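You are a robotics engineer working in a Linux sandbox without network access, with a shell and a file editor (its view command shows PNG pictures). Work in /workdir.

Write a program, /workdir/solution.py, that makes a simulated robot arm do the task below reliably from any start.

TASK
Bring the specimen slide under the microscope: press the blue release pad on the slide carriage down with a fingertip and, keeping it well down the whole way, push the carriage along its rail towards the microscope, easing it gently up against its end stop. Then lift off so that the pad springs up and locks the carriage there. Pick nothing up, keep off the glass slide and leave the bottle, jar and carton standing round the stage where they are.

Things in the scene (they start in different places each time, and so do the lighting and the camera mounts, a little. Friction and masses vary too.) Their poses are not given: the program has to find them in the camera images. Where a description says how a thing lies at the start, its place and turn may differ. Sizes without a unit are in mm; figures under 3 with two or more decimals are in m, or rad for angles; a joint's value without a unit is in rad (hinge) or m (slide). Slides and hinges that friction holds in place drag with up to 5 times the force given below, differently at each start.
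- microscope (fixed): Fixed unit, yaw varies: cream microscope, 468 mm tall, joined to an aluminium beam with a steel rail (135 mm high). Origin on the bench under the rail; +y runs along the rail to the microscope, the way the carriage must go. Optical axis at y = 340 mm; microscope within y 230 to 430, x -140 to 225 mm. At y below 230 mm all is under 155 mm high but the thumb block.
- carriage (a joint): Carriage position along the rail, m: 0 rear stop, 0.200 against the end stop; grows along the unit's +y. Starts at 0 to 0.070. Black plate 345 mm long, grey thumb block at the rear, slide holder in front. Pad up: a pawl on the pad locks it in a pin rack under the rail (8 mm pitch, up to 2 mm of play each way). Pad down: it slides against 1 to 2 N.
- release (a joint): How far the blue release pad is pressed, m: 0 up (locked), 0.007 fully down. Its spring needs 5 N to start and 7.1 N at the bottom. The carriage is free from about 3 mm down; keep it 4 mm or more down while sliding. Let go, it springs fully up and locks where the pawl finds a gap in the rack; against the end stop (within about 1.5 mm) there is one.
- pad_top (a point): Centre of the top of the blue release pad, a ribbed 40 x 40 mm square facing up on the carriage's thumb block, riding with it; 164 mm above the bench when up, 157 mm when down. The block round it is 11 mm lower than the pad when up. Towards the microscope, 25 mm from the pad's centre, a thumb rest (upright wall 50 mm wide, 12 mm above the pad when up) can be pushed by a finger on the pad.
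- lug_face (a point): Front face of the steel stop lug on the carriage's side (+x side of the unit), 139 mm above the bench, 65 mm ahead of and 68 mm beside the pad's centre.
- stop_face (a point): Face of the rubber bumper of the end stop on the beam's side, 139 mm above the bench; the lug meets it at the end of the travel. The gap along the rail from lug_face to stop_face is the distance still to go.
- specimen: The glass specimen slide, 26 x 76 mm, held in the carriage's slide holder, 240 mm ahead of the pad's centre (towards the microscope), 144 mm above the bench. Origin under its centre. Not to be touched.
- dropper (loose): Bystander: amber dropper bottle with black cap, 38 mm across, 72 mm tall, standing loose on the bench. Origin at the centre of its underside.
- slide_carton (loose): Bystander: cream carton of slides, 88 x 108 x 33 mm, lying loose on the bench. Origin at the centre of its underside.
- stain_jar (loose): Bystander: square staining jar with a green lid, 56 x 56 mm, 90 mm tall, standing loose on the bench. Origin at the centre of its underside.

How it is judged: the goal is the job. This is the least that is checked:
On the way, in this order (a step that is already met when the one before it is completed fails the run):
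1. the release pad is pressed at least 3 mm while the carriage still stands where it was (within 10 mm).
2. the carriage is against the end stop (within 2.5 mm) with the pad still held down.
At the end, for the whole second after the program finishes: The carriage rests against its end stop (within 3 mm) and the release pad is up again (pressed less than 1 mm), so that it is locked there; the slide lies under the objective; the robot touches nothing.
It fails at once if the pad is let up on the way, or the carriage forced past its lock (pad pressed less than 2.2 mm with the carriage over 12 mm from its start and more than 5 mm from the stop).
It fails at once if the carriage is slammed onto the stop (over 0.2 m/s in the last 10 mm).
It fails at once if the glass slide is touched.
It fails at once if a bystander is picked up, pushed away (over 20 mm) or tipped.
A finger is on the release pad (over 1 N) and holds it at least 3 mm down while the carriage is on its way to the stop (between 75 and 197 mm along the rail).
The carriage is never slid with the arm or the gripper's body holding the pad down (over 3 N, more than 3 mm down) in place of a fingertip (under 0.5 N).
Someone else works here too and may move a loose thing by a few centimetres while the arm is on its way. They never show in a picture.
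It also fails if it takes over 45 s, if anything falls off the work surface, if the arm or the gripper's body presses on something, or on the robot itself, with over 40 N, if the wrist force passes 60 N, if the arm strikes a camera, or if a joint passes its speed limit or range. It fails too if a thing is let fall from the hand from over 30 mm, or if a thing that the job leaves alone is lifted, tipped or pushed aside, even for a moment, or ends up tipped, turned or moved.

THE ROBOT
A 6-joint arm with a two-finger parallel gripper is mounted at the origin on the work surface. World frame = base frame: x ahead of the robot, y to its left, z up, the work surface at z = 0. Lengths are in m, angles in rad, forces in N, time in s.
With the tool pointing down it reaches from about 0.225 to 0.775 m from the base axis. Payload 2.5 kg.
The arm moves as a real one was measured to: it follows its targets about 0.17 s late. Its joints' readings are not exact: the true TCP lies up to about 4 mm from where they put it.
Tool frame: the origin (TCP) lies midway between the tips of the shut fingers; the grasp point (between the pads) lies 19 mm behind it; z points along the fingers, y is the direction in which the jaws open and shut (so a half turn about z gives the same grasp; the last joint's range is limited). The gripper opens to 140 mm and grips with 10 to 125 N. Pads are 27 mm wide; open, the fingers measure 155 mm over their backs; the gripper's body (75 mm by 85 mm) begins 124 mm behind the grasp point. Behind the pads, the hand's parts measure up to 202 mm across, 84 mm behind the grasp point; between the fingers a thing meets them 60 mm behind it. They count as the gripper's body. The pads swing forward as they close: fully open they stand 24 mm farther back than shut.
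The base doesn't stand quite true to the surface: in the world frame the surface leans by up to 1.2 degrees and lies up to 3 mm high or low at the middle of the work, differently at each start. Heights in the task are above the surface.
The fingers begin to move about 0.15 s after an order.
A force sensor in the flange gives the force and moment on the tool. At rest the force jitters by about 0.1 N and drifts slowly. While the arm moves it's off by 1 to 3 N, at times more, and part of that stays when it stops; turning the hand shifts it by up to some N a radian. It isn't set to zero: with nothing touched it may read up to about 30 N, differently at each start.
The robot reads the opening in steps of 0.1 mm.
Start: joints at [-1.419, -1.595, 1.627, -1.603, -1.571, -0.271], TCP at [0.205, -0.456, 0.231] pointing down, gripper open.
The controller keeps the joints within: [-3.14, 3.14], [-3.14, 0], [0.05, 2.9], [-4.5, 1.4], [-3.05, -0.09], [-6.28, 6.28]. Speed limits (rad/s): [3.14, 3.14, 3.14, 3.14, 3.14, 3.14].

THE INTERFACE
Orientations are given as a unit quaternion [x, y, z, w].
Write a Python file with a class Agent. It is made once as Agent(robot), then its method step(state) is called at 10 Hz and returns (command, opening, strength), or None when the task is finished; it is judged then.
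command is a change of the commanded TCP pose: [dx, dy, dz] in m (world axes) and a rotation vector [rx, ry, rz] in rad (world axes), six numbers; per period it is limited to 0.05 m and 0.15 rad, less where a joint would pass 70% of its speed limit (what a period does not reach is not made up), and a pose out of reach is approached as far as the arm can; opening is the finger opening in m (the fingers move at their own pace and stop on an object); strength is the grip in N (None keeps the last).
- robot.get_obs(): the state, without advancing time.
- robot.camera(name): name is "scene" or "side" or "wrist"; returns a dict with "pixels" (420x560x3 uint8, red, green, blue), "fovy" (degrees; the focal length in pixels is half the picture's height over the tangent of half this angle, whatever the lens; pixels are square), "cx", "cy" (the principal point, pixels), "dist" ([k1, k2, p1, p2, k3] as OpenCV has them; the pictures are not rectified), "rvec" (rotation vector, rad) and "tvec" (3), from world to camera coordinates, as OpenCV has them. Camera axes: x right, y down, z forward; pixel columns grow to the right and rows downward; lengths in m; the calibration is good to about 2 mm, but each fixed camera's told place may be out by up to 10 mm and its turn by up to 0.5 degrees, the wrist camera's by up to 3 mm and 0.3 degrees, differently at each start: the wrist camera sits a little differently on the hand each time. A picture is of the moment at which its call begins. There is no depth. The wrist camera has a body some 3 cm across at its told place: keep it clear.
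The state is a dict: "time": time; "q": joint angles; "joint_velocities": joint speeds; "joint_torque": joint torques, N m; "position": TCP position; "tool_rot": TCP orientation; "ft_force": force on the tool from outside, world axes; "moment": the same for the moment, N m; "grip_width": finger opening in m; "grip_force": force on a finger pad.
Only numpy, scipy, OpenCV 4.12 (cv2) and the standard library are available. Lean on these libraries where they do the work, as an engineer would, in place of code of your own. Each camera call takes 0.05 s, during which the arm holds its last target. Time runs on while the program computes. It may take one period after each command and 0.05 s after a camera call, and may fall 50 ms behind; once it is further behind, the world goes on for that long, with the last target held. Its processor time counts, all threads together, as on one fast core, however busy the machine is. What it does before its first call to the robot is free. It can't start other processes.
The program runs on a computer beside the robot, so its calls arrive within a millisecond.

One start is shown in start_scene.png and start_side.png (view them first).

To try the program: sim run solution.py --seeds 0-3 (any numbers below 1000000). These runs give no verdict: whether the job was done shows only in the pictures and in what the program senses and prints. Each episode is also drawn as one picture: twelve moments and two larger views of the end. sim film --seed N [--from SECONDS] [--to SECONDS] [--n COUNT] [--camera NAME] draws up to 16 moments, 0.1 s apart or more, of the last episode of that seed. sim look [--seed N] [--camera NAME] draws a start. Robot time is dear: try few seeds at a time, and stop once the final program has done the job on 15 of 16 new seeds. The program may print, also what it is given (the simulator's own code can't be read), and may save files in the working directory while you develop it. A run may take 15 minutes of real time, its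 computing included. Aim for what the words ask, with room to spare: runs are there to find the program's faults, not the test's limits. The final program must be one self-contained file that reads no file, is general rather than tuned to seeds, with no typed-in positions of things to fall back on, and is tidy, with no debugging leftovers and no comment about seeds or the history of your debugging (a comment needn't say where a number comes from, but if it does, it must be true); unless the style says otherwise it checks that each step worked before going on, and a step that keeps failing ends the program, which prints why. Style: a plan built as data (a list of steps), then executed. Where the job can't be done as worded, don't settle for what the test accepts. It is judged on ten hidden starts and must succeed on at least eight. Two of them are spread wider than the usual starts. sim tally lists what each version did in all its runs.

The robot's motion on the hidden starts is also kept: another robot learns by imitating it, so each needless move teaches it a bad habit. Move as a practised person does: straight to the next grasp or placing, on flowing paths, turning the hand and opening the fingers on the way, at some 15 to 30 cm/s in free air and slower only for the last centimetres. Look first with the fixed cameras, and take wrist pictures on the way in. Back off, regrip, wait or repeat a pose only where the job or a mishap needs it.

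View /workdir/start_scene.png

View /workdir/start_side.png

```bash
cd /workdir; ls -la; sim --help; sim run --help; sim look --help; sim film --help; nproc; python3 -c "import cv2,scipy,numpy;print(cv2.__version__,scipy.__version__,numpy.__version__)"
```

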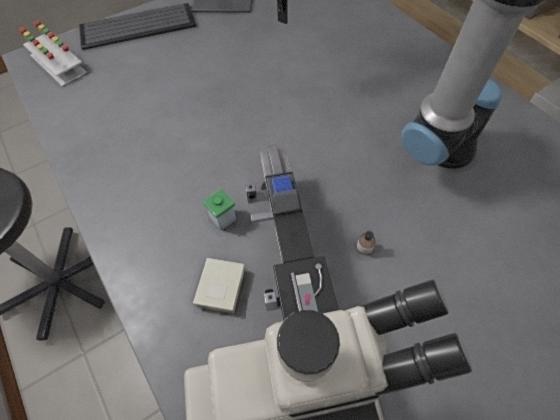

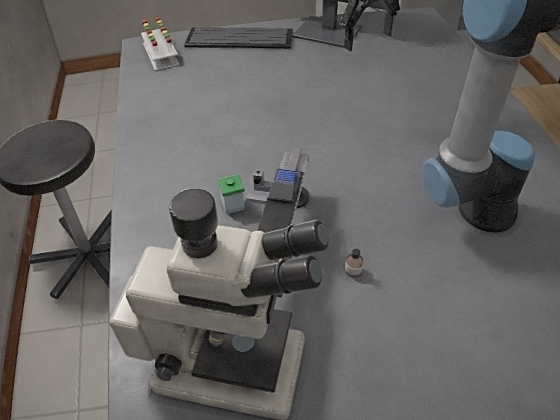

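```text
total 628
drwxr-xr-x  3 agent agent   4096 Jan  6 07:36 .
drwxr-xr-x 23 root  root    4096 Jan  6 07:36 ..
drwxr-xr-x  2 agent agent   4096 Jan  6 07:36 pics
-rw-r--r--  1 agent agent 306552 Jan  1  1970 start_scene.png
-rw-r--r--  1 agent agent 319908 Jan  1  1970 start_side.png
usage: sim [-h] {run,look,film,tally} ...

positional arguments:
  {run,look,film,tally}

options:
  -h, --help            show this help message and exit
usage: sim run [-h] [--seeds SEEDS] [--film] program

positional arguments:
  program

options:
  -h, --help     show this help message and exit
  --seeds SEEDS
  --film
usage: sim look [-h] [--seed SEED] [--camera CAMERA]

options:
  -h, --help       show this help message and exit
  --seed SEED
  --camera CAMERA
usage: sim film [-h] [--seed SEED] [--from START] [--to STOP] [--n N]
                [--camera CAMERA]

options:
  -h, --help       show this help message and exit
  --seed SEED
  --from START
  --to STOP
  --n N
  --camera CAMERA
4
4.12.0 1.16.1 2.3.5
```

```bash
cd /workdir; for s in 0 1 2 3 4 5; do sim look --seed $s; done; sim look --seed 0 --camera wrist; ls pics
```

```text
picture: /workdir/pics/look_1.png
picture: /workdir/pics/look_2.png
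picture: /workdir/pics/look_3.png
picture: /workdir/pics/look_4.png
picture: /workdir/pics/look_5.png
picture: /workdir/pics/look_6.png
picture: /workdir/pics/look_7.png
look_1.png
look_2.png
look_3.png
look_4.png
look_5.png
look_6.png
look_7.png
```

```bash
cd /workdir; python3 -c "
import cv2,numpy as np
I=[cv2.imread(f'pics/look_{i}.png') for i in range(1,8)]
print([i.shape for i in I])
cv2.imwrite('m.png',np.vstack([np.hstack(I[:3]),np.hstack(I[3:6])]))"
```

View /workdir/m.png

View /workdir/pics/look_7.png

```text
[(420, 560, 3), (420, 560, 3), (420, 560, 3), (420, 560, 3), (420, 560, 3), (420, 560, 3), (420, 560, 3)]
```

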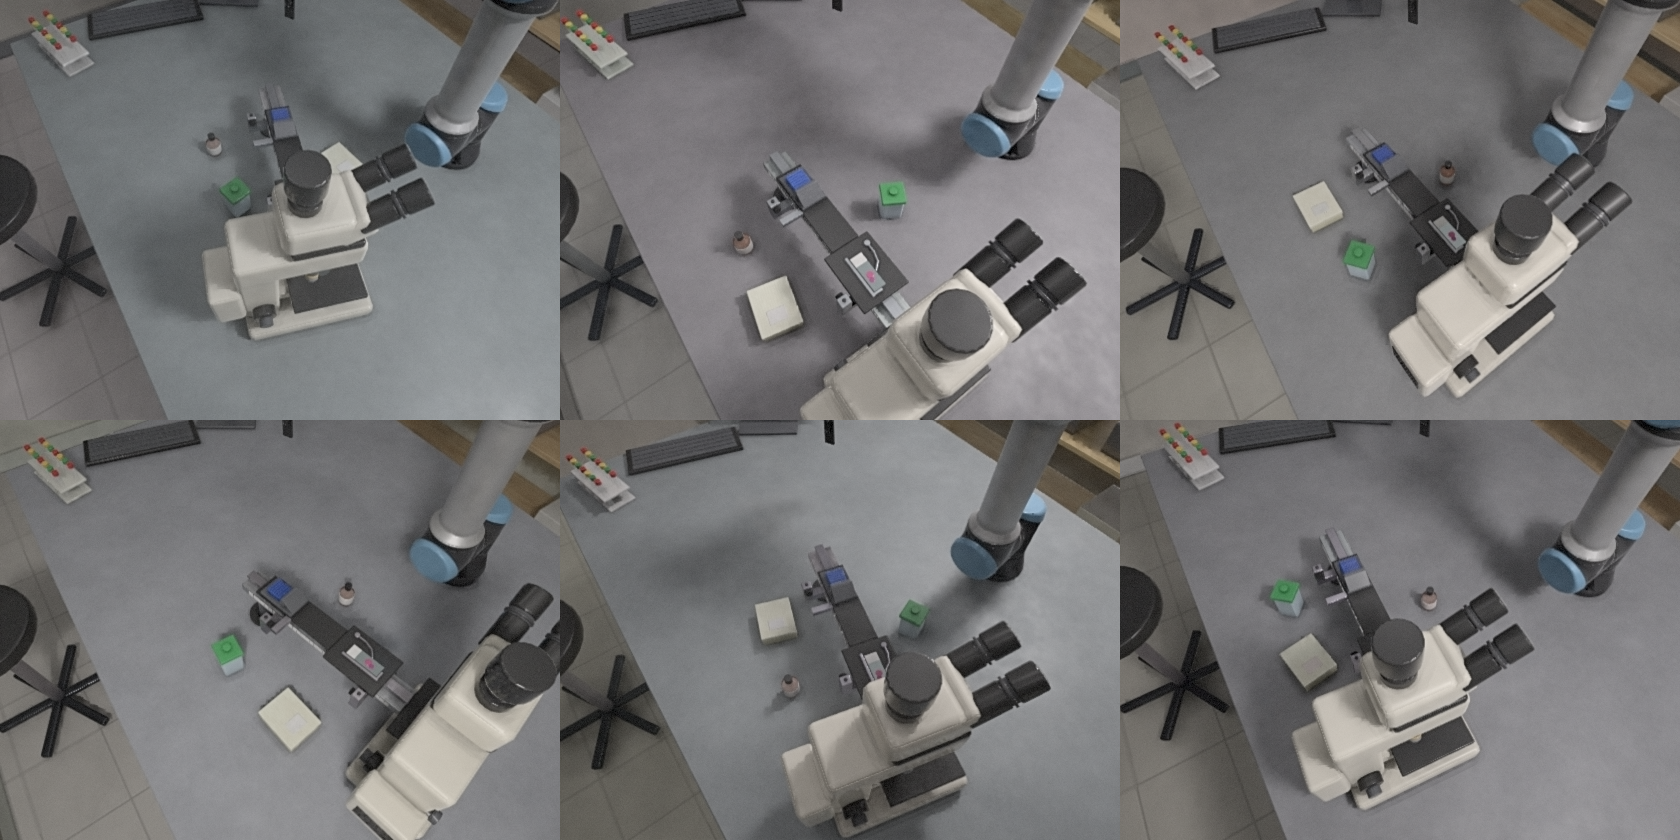

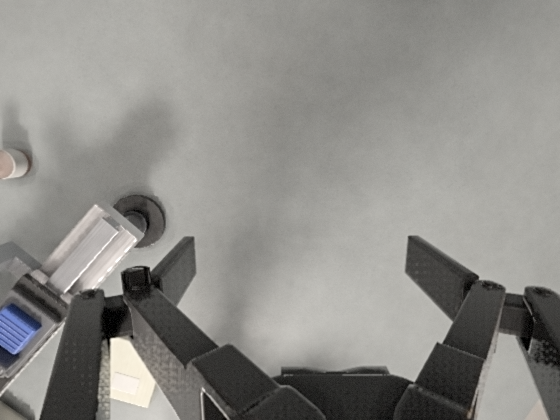

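```bash
cd /workdir; mkdir -p data; cat > probe.py <<'E'
import pickle, glob, numpy as np
class Agent:
    def __init__(s, r): s.r=r
    def step(s, st):
        d={n:s.r.camera(n) for n in ("scene","side","wrist")}; d['st']=st
        pickle.dump(d,open(f'/workdir/data/start_{len(glob.glob("/workdir/data/start_*")):02d}.pkl','wb'))
        return None
E
time sim run probe.py --seeds 0-11; python3 -c "
import pickle,cv2,numpy as np
from scipy.spatial.transform import Rotation as R
np.set_printoptions(precision=4,suppress=True)
for i in range(3):
  d=pickle.load(open(f'data/start_{i:02d}.pkl','rb'));st=d['st']
  print(st)
  for n in ('scene','side','wrist'):
    c=d[n];Rc=cv2.Rodrigues(np.array(c['rvec']))[0];p=-Rc.T@c['tvec'];print(n,p,Rc[2],{k:c[k] for k in ('fovy','cx','cy','dist')})
  Rt=R.from_quat(st['tool_rot']).as_matrix();print(Rt,Rt.T@(p-st['position']),Rt.T@Rc.T)
"
```

```text
seed 0: ran (1.45 s)
  peaks (forces smoothed over 0.04 s; joint_speed as a share of its limit): {'wrist_N': 0.02, 'joint_speed': 0.0}
seed 1: ran (1.45 s)
  peaks (forces smoothed over 0.04 s; joint_speed as a share of its limit): {'wrist_N': 0.02, 'joint_speed': 0.0}
seed 2: ran (1.45 s)
  peaks (forces smoothed over 0.04 s; joint_speed as a share of its limit): {'wrist_N': 0.02, 'joint_speed': 0.0}
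seed 3: ran (1.45 s)
  peaks (forces smoothed over 0.04 s; joint_speed as a share of its limit): {'wrist_N': 0.02, 'joint_speed': 0.0}
seed 4: ran (1.45 s)
  peaks (forces smoothed over 0.04 s; joint_speed as a share of its limit): {'wrist_N': 0.02, 'joint_speed': 0.0}
seed 5: ran (1.45 s)
  peaks (forces smoothed over 0.04 s; joint_speed as a share of its limit): {'wrist_N': 0.02, 'joint_speed': 0.0}
seed 6: ran (1.45 s)
  peaks (forces smoothed over 0.04 s; joint_speed as a share of its limit): {'wrist_N': 0.02, 'joint_speed': 0.0}
seed 7: ran (1.45 s)
  peaks (forces smoothed over 0.04 s; joint_speed as a share of its limit): {'wrist_N': 0.04, 'joint_speed': 0.0}
seed 8: ran (1.45 s)
  peaks (forces smoothed over 0.04 s; joint_speed as a share of its limit): {'wrist_N': 0.02, 'joint_speed': 0.0}
seed 9: ran (1.45 s)
  peaks (forces smoothed over 0.04 s; joint_speed as a share of its limit): {'wrist_N': 0.02, 'joint_speed': 0.0}
seed 10: ran (1.45 s)
  peaks (forces smoothed over 0.04 s; joint_speed as a share of its limit): {'wrist_N': 0.02, 'joint_speed': 0.0}
seed 11: ran (1.45 s)
  peaks (forces smoothed over 0.04 s; joint_speed as a share of its limit): {'wrist_N': 0.02, 'joint_speed': 0.0}
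12 run
{'time': 0.0, 'q': array([-1.4193, -1.5945,  1.6272, -1.6035, -1.5708, -0.2713]), 'joint_velocities': array([-0.0002,  0.0004, -0.0004,  0.0006, -0.0008, -0.0005]), 'joint_torque': array([ -0.5011, -22.6854, -23.7149,  -2.642 ,  -0.032 ,  -0.0057]), 'position': array([ 0.2052, -0.456 ,  0.2312]), 'tool_rot': array([ 0.8397, -0.543 , -0.    ,  0.    ]), 'ft_force': array([2.7841, 0.2731, 0.8153]), 'moment': array([-0.0127, -0.0355,  0.0303]), 'grip_force': 0.0, 'grip_width': 0.14003000000000002}
scene [0.7707 0.3317 0.8579] [-0.2658 -0.4258 -0.8649] {'fovy': 56.30910399738909, 'cx': 286.4531644249444, 'cy': 207.85615984517693, 'dist': array([-0.0165,  0.    ,  0.    ,  0.    ,  0.    ])}
side [0.6481 0.7877 0.9129] [-0.1091 -0.7268 -0.6781] {'fovy': 44.356715892587886, 'cx': 278.14100988397564, 'cy': 205.35433819592913, 'dist': array([-0.1605,  0.    ,  0.    ,  0.    ,  0.    ])}
wrist [ 0.2488 -0.5155  0.4551] [-0.0894  0.199  -0.9759] {'fovy': 67.20167425572238, 'cx': 276.2417258085793, 'cy': 210.4453386641296, 'dist': array([-0.0086,  0.    ,  0.    ,  0.    ,  0.    ])}
[[ 0.4103 -0.9119 -0.    ]
 [-0.9119 -0.4103 -0.    ]
 [ 0.      0.     -1.    ]] [ 0.0722 -0.0154 -0.2239] [[ 0.0003 -0.9759 -0.2182]
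 [ 1.      0.0003 -0.0001]
 [ 0.0002 -0.2182  0.9759]]
{'time': 0.0, 'q': array([-1.4193, -1.5945,  1.6272, -1.6035, -1.5708, -0.2713]), 'joint_velocities': array([-0.0001, -0.0002,  0.0004, -0.0001,  0.0005, -0.0009]), 'joint_torque': array([ -0.3007, -22.1798, -23.7352,  -2.7068,  -0.0226,  -0.0289]), 'position': array([ 0.2052, -0.456 ,  0.2312]), 'tool_rot': array([ 0.8397, -0.543 , -0.    ,  0.    ]), 'ft_force': array([-0.2472, -1.858 , -8.1679]), 'moment': array([ 0.0548, -0.1186,  0.027 ]), 'grip_force': 0.0, 'grip_width': 0.14003000000000002}
scene [0.7841 0.3393 0.8572] [-0.2791 -0.4308 -0.8582] {'fovy': 56.30910399738909, 'cx': 286.4531644249444, 'cy': 207.85615984517693, 'dist': array([-0.0165,  0.    ,  0.    ,  0.    ,  0.    ])}
side [0.6804 0.7724 0.954 ] [-0.1022 -0.6926 -0.714 ] {'fovy': 44.356715892587886, 'cx': 278.14100988397564, 'cy': 205.35433819592913, 'dist': array([-0.1605,  0.    ,  0.    ,  0.    ,  0.    ])}
wrist [ 0.2488 -0.5155  0.4551] [-0.0894  0.199  -0.9759] {'fovy': 67.20167425572238, 'cx': 276.2417258085793, 'cy': 210.4453386641296, 'dist': array([-0.0086,  0.    ,  0.    ,  0.    ,  0.    ])}
[[ 0.4103 -0.9119 -0.    ]
 [-0.9119 -0.4103 -0.    ]
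 [ 0.      0.     -1.    ]] [ 0.0722 -0.0154 -0.2239] [[ 0.0003 -0.9759 -0.2182]
 [ 1.      0.0003 -0.0001]
 [ 0.0002 -0.2182  0.9759]]
{'time': 0.0, 'q': array([-1.4193, -1.5945,  1.6272, -1.6035, -1.5708, -0.2713]), 'joint_velocities': array([-0.0005, -0.0001, -0.0008, -0.0001,  0.0009,  0.0007]), 'joint_torque': array([  0.405 , -22.6527, -23.6815,  -2.6769,   0.0602,   0.0372]), 'position': array([ 0.2052, -0.456 ,  0.2312]), 'tool_rot': array([ 0.8397, -0.543 , -0.    ,  0.    ]), 'ft_force': array([ 0.6745, -5.7859, -2.4319]), 'moment': array([0.0228, 0.01  , 0.0031]), 'grip_force': 0.0, 'grip_width': 0.14003000000000002}
scene [0.7873 0.3225 0.823 ] [-0.3065 -0.4073 -0.8603] {'fovy': 56.30910399738909, 'cx': 286.4531644249444, 'cy': 207.85615984517693, 'dist': array([-0.0165,  0.    ,  0.    ,  0.    ,  0.    ])}
side [0.7016 0.7802 0.9166] [-0.1428 -0.7047 -0.695 ] {'fovy': 44.356715892587886, 'cx': 278.14100988397564, 'cy': 205.35433819592913, 'dist': array([-0.1605,  0.    ,  0.    ,  0.    ,  0.    ])}
wrist [ 0.2488 -0.5155  0.4551] [-0.0894  0.199  -0.9759] {'fovy': 67.20167425572238, 'cx': 276.2417258085793, 'cy': 210.4453386641296, 'dist': array([-0.0086,  0.    ,  0.    ,  0.    ,  0.    ])}
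[[ 0.4103 -0.9119 -0.    ]
 [-0.9119 -0.4103 -0.    ]
 [ 0.      0.     -1.    ]] [ 0.0722 -0.0154 -0.2239] [[ 0.0003 -0.9759 -0.2182]
 [ 1.      0.0003 -0.0001]
 [ 0.0002 -0.2182  0.9759]]

real	0m10.179s
user	0m0.024s
sys	0m0.008s
```

```bash
cd /workdir; cat > ortho.py <<'E'
import pickle,cv2,numpy as np,glob
def KD(c):
    f=210/np.tan(np.radians(c['fovy'])/2); return np.array([[f,0,c['cx']],[0,f,c['cy']],[0,0,1]]),np.array(c['dist'])
def ortho(c,z,x0=0.2,x1=0.8,y0=-0.45,y1=0.35,res=0.001):
    X,Y=np.meshgrid(np.arange(x0,x1,res),np.arange(y1,y0,-res))
    P=np.stack([X,Y,np.full_like(X,z)],-1).reshape(-1,3)
    K,D=KD(c);uv=cv2.projectPoints(P,np.array(c['rvec']),np.array(c['tvec']),K,D)[0].reshape(*X.shape,2).astype('f4')
    return cv2.remap(c['pixels'][...,::-1],uv,None,cv2.INTER_CUBIC)
if __name__=='__main__':
    D=[pickle.load(open(f,'rb')) for f in sorted(glob.glob('data/start_*'))]
    I=[ortho(d['scene'],0.145,res=.0015) for d in D]
    cv2.imwrite('m.png',np.vstack([np.hstack(I[i:i+4]) for i in (0,4,8)]))
    I=[d['side']['pixels'][...,::-1] for d in D]
    cv2.imwrite('m2.png',np.vstack([np.hstack(I[i:i+3]) for i in (0,3,6,9)]))
E
python3 ortho.py
```

View /workdir/m.png

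View /workdir/m2.png

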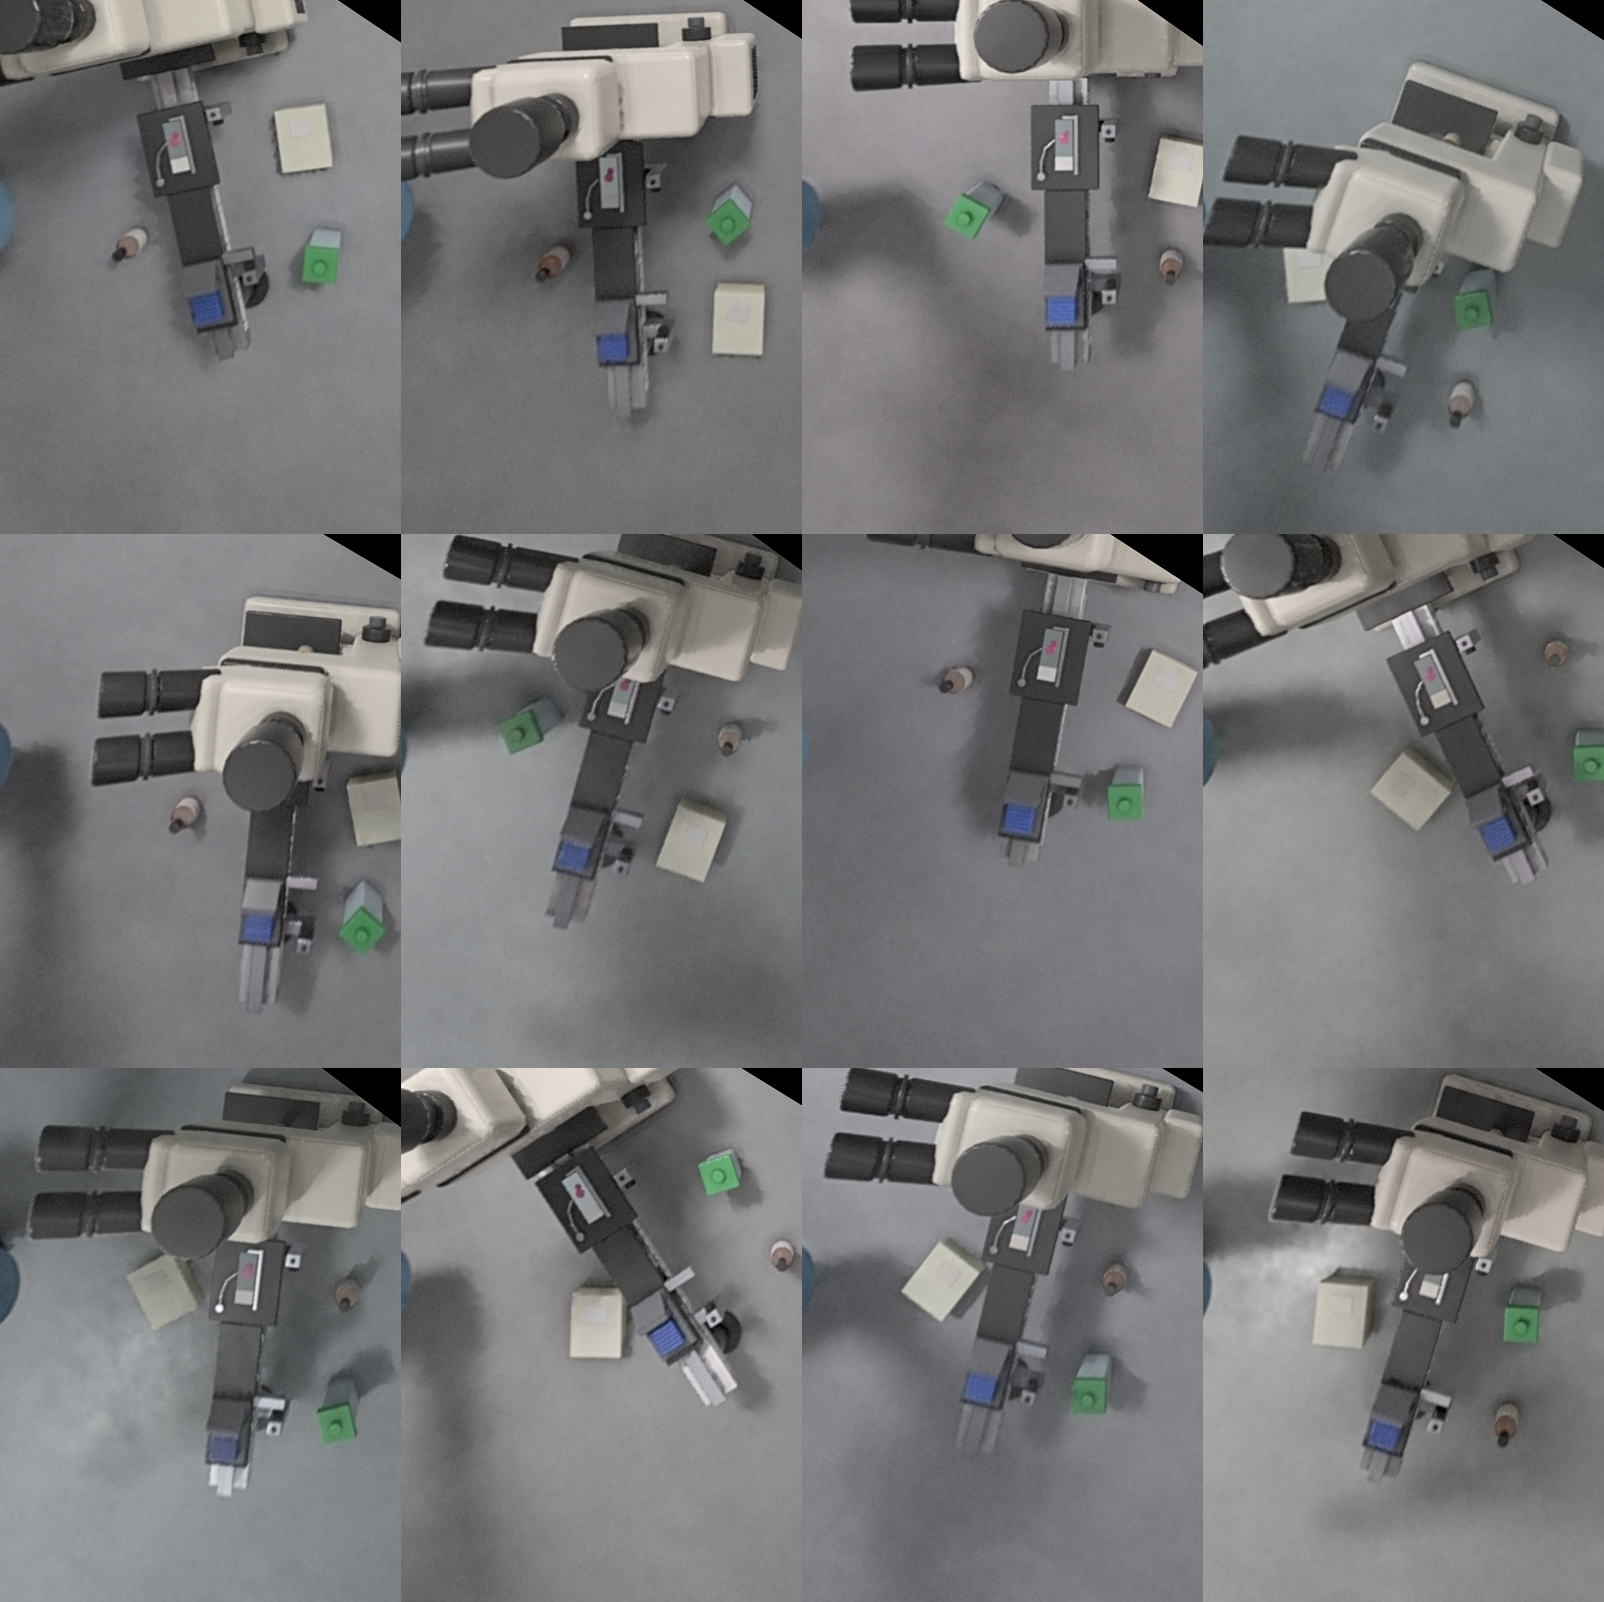

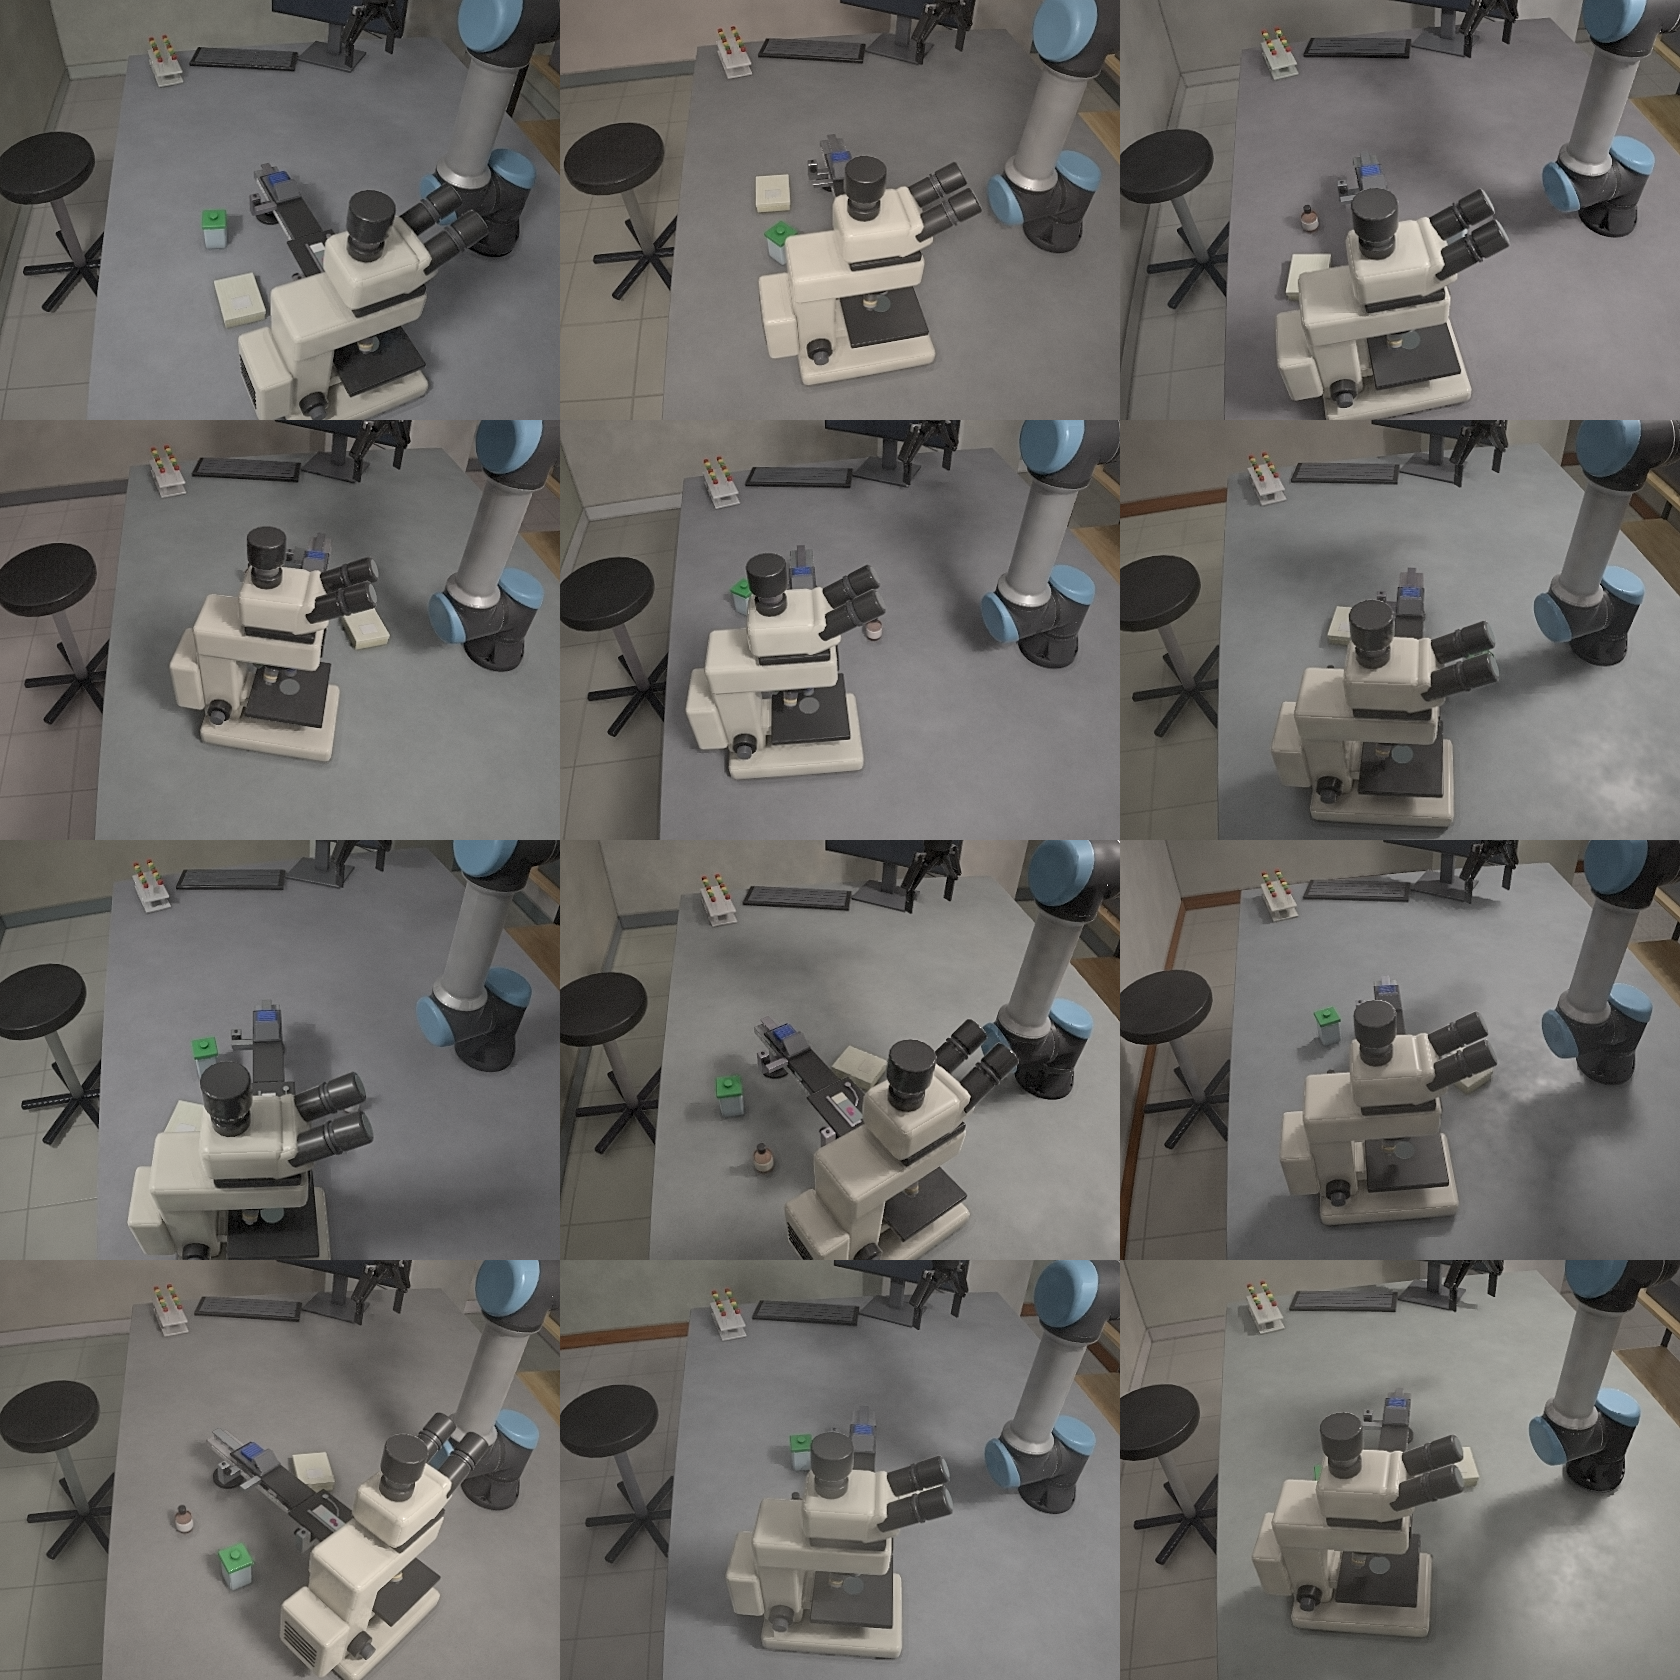

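```bash
cd /workdir; cat > coarse.py <<'E'
import cv2,numpy as np
class View:
    def __init__(s,c):
        s.rgb=c['pixels'];f=s.rgb.shape[0]/2/np.tan(np.radians(c['fovy'])/2)
        s.K=np.array([[f,0,c['cx']],[0,f,c['cy']],[0,0,1]]);s.dist=np.array(c['dist'],float)
        s.rvec=np.array(c['rvec'],float);s.tvec=np.array(c['tvec'],float);s.R=cv2.Rodrigues(s.rvec)[0];s.centre=-s.R.T@s.tvec
        s.grey=cv2.cvtColor(s.rgb,cv2.COLOR_RGB2GRAY).astype('f4')
    def project(s,P):
        return cv2.projectPoints(P.reshape(-1,3),s.rvec,s.tvec,s.K,s.dist)[0].reshape(*P.shape[:-1],2)
    def lift(s,uv,z):
        n=cv2.undistortPoints(np.array(uv,float).reshape(-1,1,2),s.K,s.dist).reshape(-1,2)
        d=np.c_[n,np.ones(len(n))]@s.R
        return s.centre+d*((z-s.centre[2])/d[:,2:])
def blobs(v):
    hsv=cv2.cvtColor(cv2.GaussianBlur(v.rgb,(3,3),0),cv2.COLOR_RGB2HSV)
    m=cv2.inRange(hsv,(108,95,40),(128,255,255))
    out=[]
    for c in cv2.findContours(m,cv2.RETR_EXTERNAL,cv2.CHAIN_APPROX_SIMPLE)[0]:
        if len(c)<4: continue
        P=v.lift(c,.164)
        (x,y),(a,b),ang=cv2.minAreaRect((P[:,:2]*1000).astype('f4'))
        if a*b>150: out.append((x,y,a,b,ang))
    return out
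def yaw(v,pad):
    A=np.radians(np.arange(-70,70,1.))
    ys=np.arange(.08,.15,.005)
    def g(x):
        P=np.stack([pad[0]+np.cos(A)[:,None]*x-np.sin(A)[:,None]*ys,pad[1]+np.sin(A)[:,None]*x+np.cos(A)[:,None]*ys,np.full((len(A),len(ys)),.142)],-1)
        return np.log(10+cv2.remap(v.grey,v.project(P).astype('f4'),None,cv2.INTER_LINEAR))
    ins=np.mean([g(x) for x in (-.025,-.012,0,.012,.025)],0); out=np.mean([g(x) for x in (-.045,-.037,.037,.045)],0)
    sc=(out-ins).mean(1);return A[sc.argmax()],sc.max()
if __name__=='__main__':
    import pickle,glob
    for f in sorted(glob.glob('data/start_*')):
        d=pickle.load(open(f,'rb'))
        for n in ('scene','side'):
            v=View(d[n]);b=blobs(v);a,s=yaw(v,np.array(b[0][:2])/1e3) if b else (0,0);print(f[-6:-4],n,np.round(b).tolist(),round(np.degrees(a)),round(s,2))
E
python3 coarse.py
```

```text
00 scene [[518.0, -100.0, 44.0, 38.0, 12.0]] 12 0.57
00 side [[515.0, -109.0, 44.0, 30.0, 19.0]] 15 0.53
01 scene [[527.0, -157.0, 40.0, 34.0, 3.0]] 3 0.41
01 side [[541.0, -156.0, 36.0, 21.0, 3.0]] 12 0.38
02 scene [[597.0, -102.0, 42.0, 36.0, 3.0]] 0 0.45
02 side [[589.0, -109.0, 39.0, 26.0, 1.0]] -12 0.17
03 scene [[411.0, -238.0, 31.0, 40.0, 71.0]] -19 0.36
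03 side [[418.0, -225.0, 20.0, 32.0, 77.0]] 14 0.42
04 scene [[595.0, -226.0, 30.0, 40.0, 84.0]] -3 0.35
04 side [[591.0, -218.0, 19.0, 37.0, 78.0]] 39 0.41
05 scene [[470.0, -121.0, 28.0, 36.0, 75.0]] -14 0.48
05 side [[477.0, -116.0, 17.0, 28.0, 76.0]] -41 0.24
06 scene [[532.0, -67.0, 36.0, 43.0, 82.0]] -9 0.51
06 side [[540.0, -72.0, 26.0, 38.0, 77.0]] -8 0.28
07 scene [[648.0, -87.0, 40.0, 37.0, 27.0]] 24 0.28
07 side [[644.0, -82.0, 41.0, 33.0, 26.0]] 25 0.47
08 scene [] 0 0
08 side [] 0 0
09 scene [[605.0, -39.0, 40.0, 38.0, 33.0]] 33 0.37
09 side [[618.0, -24.0, 38.0, 26.0, 45.0]] 34 0.42
10 scene [[478.0, -117.0, 33.0, 41.0, 72.0]] -14 0.42
10 side [[475.0, -112.0, 19.0, 31.0, 75.0]] -37 0.18
11 scene [[481.0, -185.0, 29.0, 38.0, 72.0]] -18 0.22
11 side [[489.0, -190.0, 12.0, 24.0, 77.0]] -11 0.23
```

```bash
cd /workdir; cat > t.py <<'E'
from coarse import *
import pickle,glob
T=[]
for f in sorted(glob.glob('data/start_*')):
    d=pickle.load(open(f,'rb'));v=View(d['scene'])
    im=cv2.GaussianBlur(v.rgb,(0,0),1).astype('f4');b=(im[...,2]-im[...,1])/(im[...,2]+20)
    bb=cv2.blur(b,(9,9));y,x=np.unravel_index(bb.argmax(),b.shape);m=bb.copy();m[max(y-20,0):y+20,max(x-20,0):x+20]=0
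    print(f,bb.max().round(2),m.max().round(2),np.median(b).round(2),im[y,x].round(),v.lift([x,y],.164).round(3))
    T.append(cv2.resize(v.rgb[y-40:y+40,x-40:x+40,::-1],None,fx=4,fy=4,interpolation=cv2.INTER_CUBIC))
cv2.imwrite('m.png',np.vstack([np.hstack(T[i:i+4]) for i in (0,4,8)]))
E
python3 t.py
```

View /workdir/m.png

```text
data/start_00.pkl 0.36 0.11 0.01 [ 54.  72. 126.] [[ 0.516 -0.1    0.164]]
data/start_01.pkl 0.35 0.12 0.01 [ 67.  82. 138.] [[ 0.528 -0.158  0.164]]
data/start_02.pkl 0.36 0.13 0.02 [ 82. 104. 173.] [[ 0.596 -0.103  0.164]]
data/start_03.pkl 0.31 0.13 0.01 [ 69.  85. 138.] [[ 0.412 -0.238  0.164]]
data/start_04.pkl 0.31 0.12 0.02 [ 75.  89. 144.] [[ 0.6   -0.226  0.164]]
data/start_05.pkl 0.29 0.11 0.01 [ 71.  85. 130.] [[ 0.469 -0.12   0.164]]
data/start_06.pkl 0.37 0.15 0.02 [ 64.  80. 139.] [[ 0.532 -0.067  0.164]]
data/start_07.pkl 0.32 0.11 -0.01 [ 71.  83. 133.] [[ 0.648 -0.088  0.164]]
data/start_08.pkl 0.21 0.11 0.01 [ 84.  91. 123.] [[ 0.548 -0.205  0.164]]
data/start_09.pkl 0.32 0.13 0.0 [ 90. 105. 166.] [[ 0.605 -0.04   0.164]]
data/start_10.pkl 0.33 0.13 0.02 [ 75.  93. 150.] [[ 0.476 -0.115  0.164]]
data/start_11.pkl 0.32 0.12 -0.01 [ 70.  84. 138.] [[ 0.481 -0.185  0.164]]
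```

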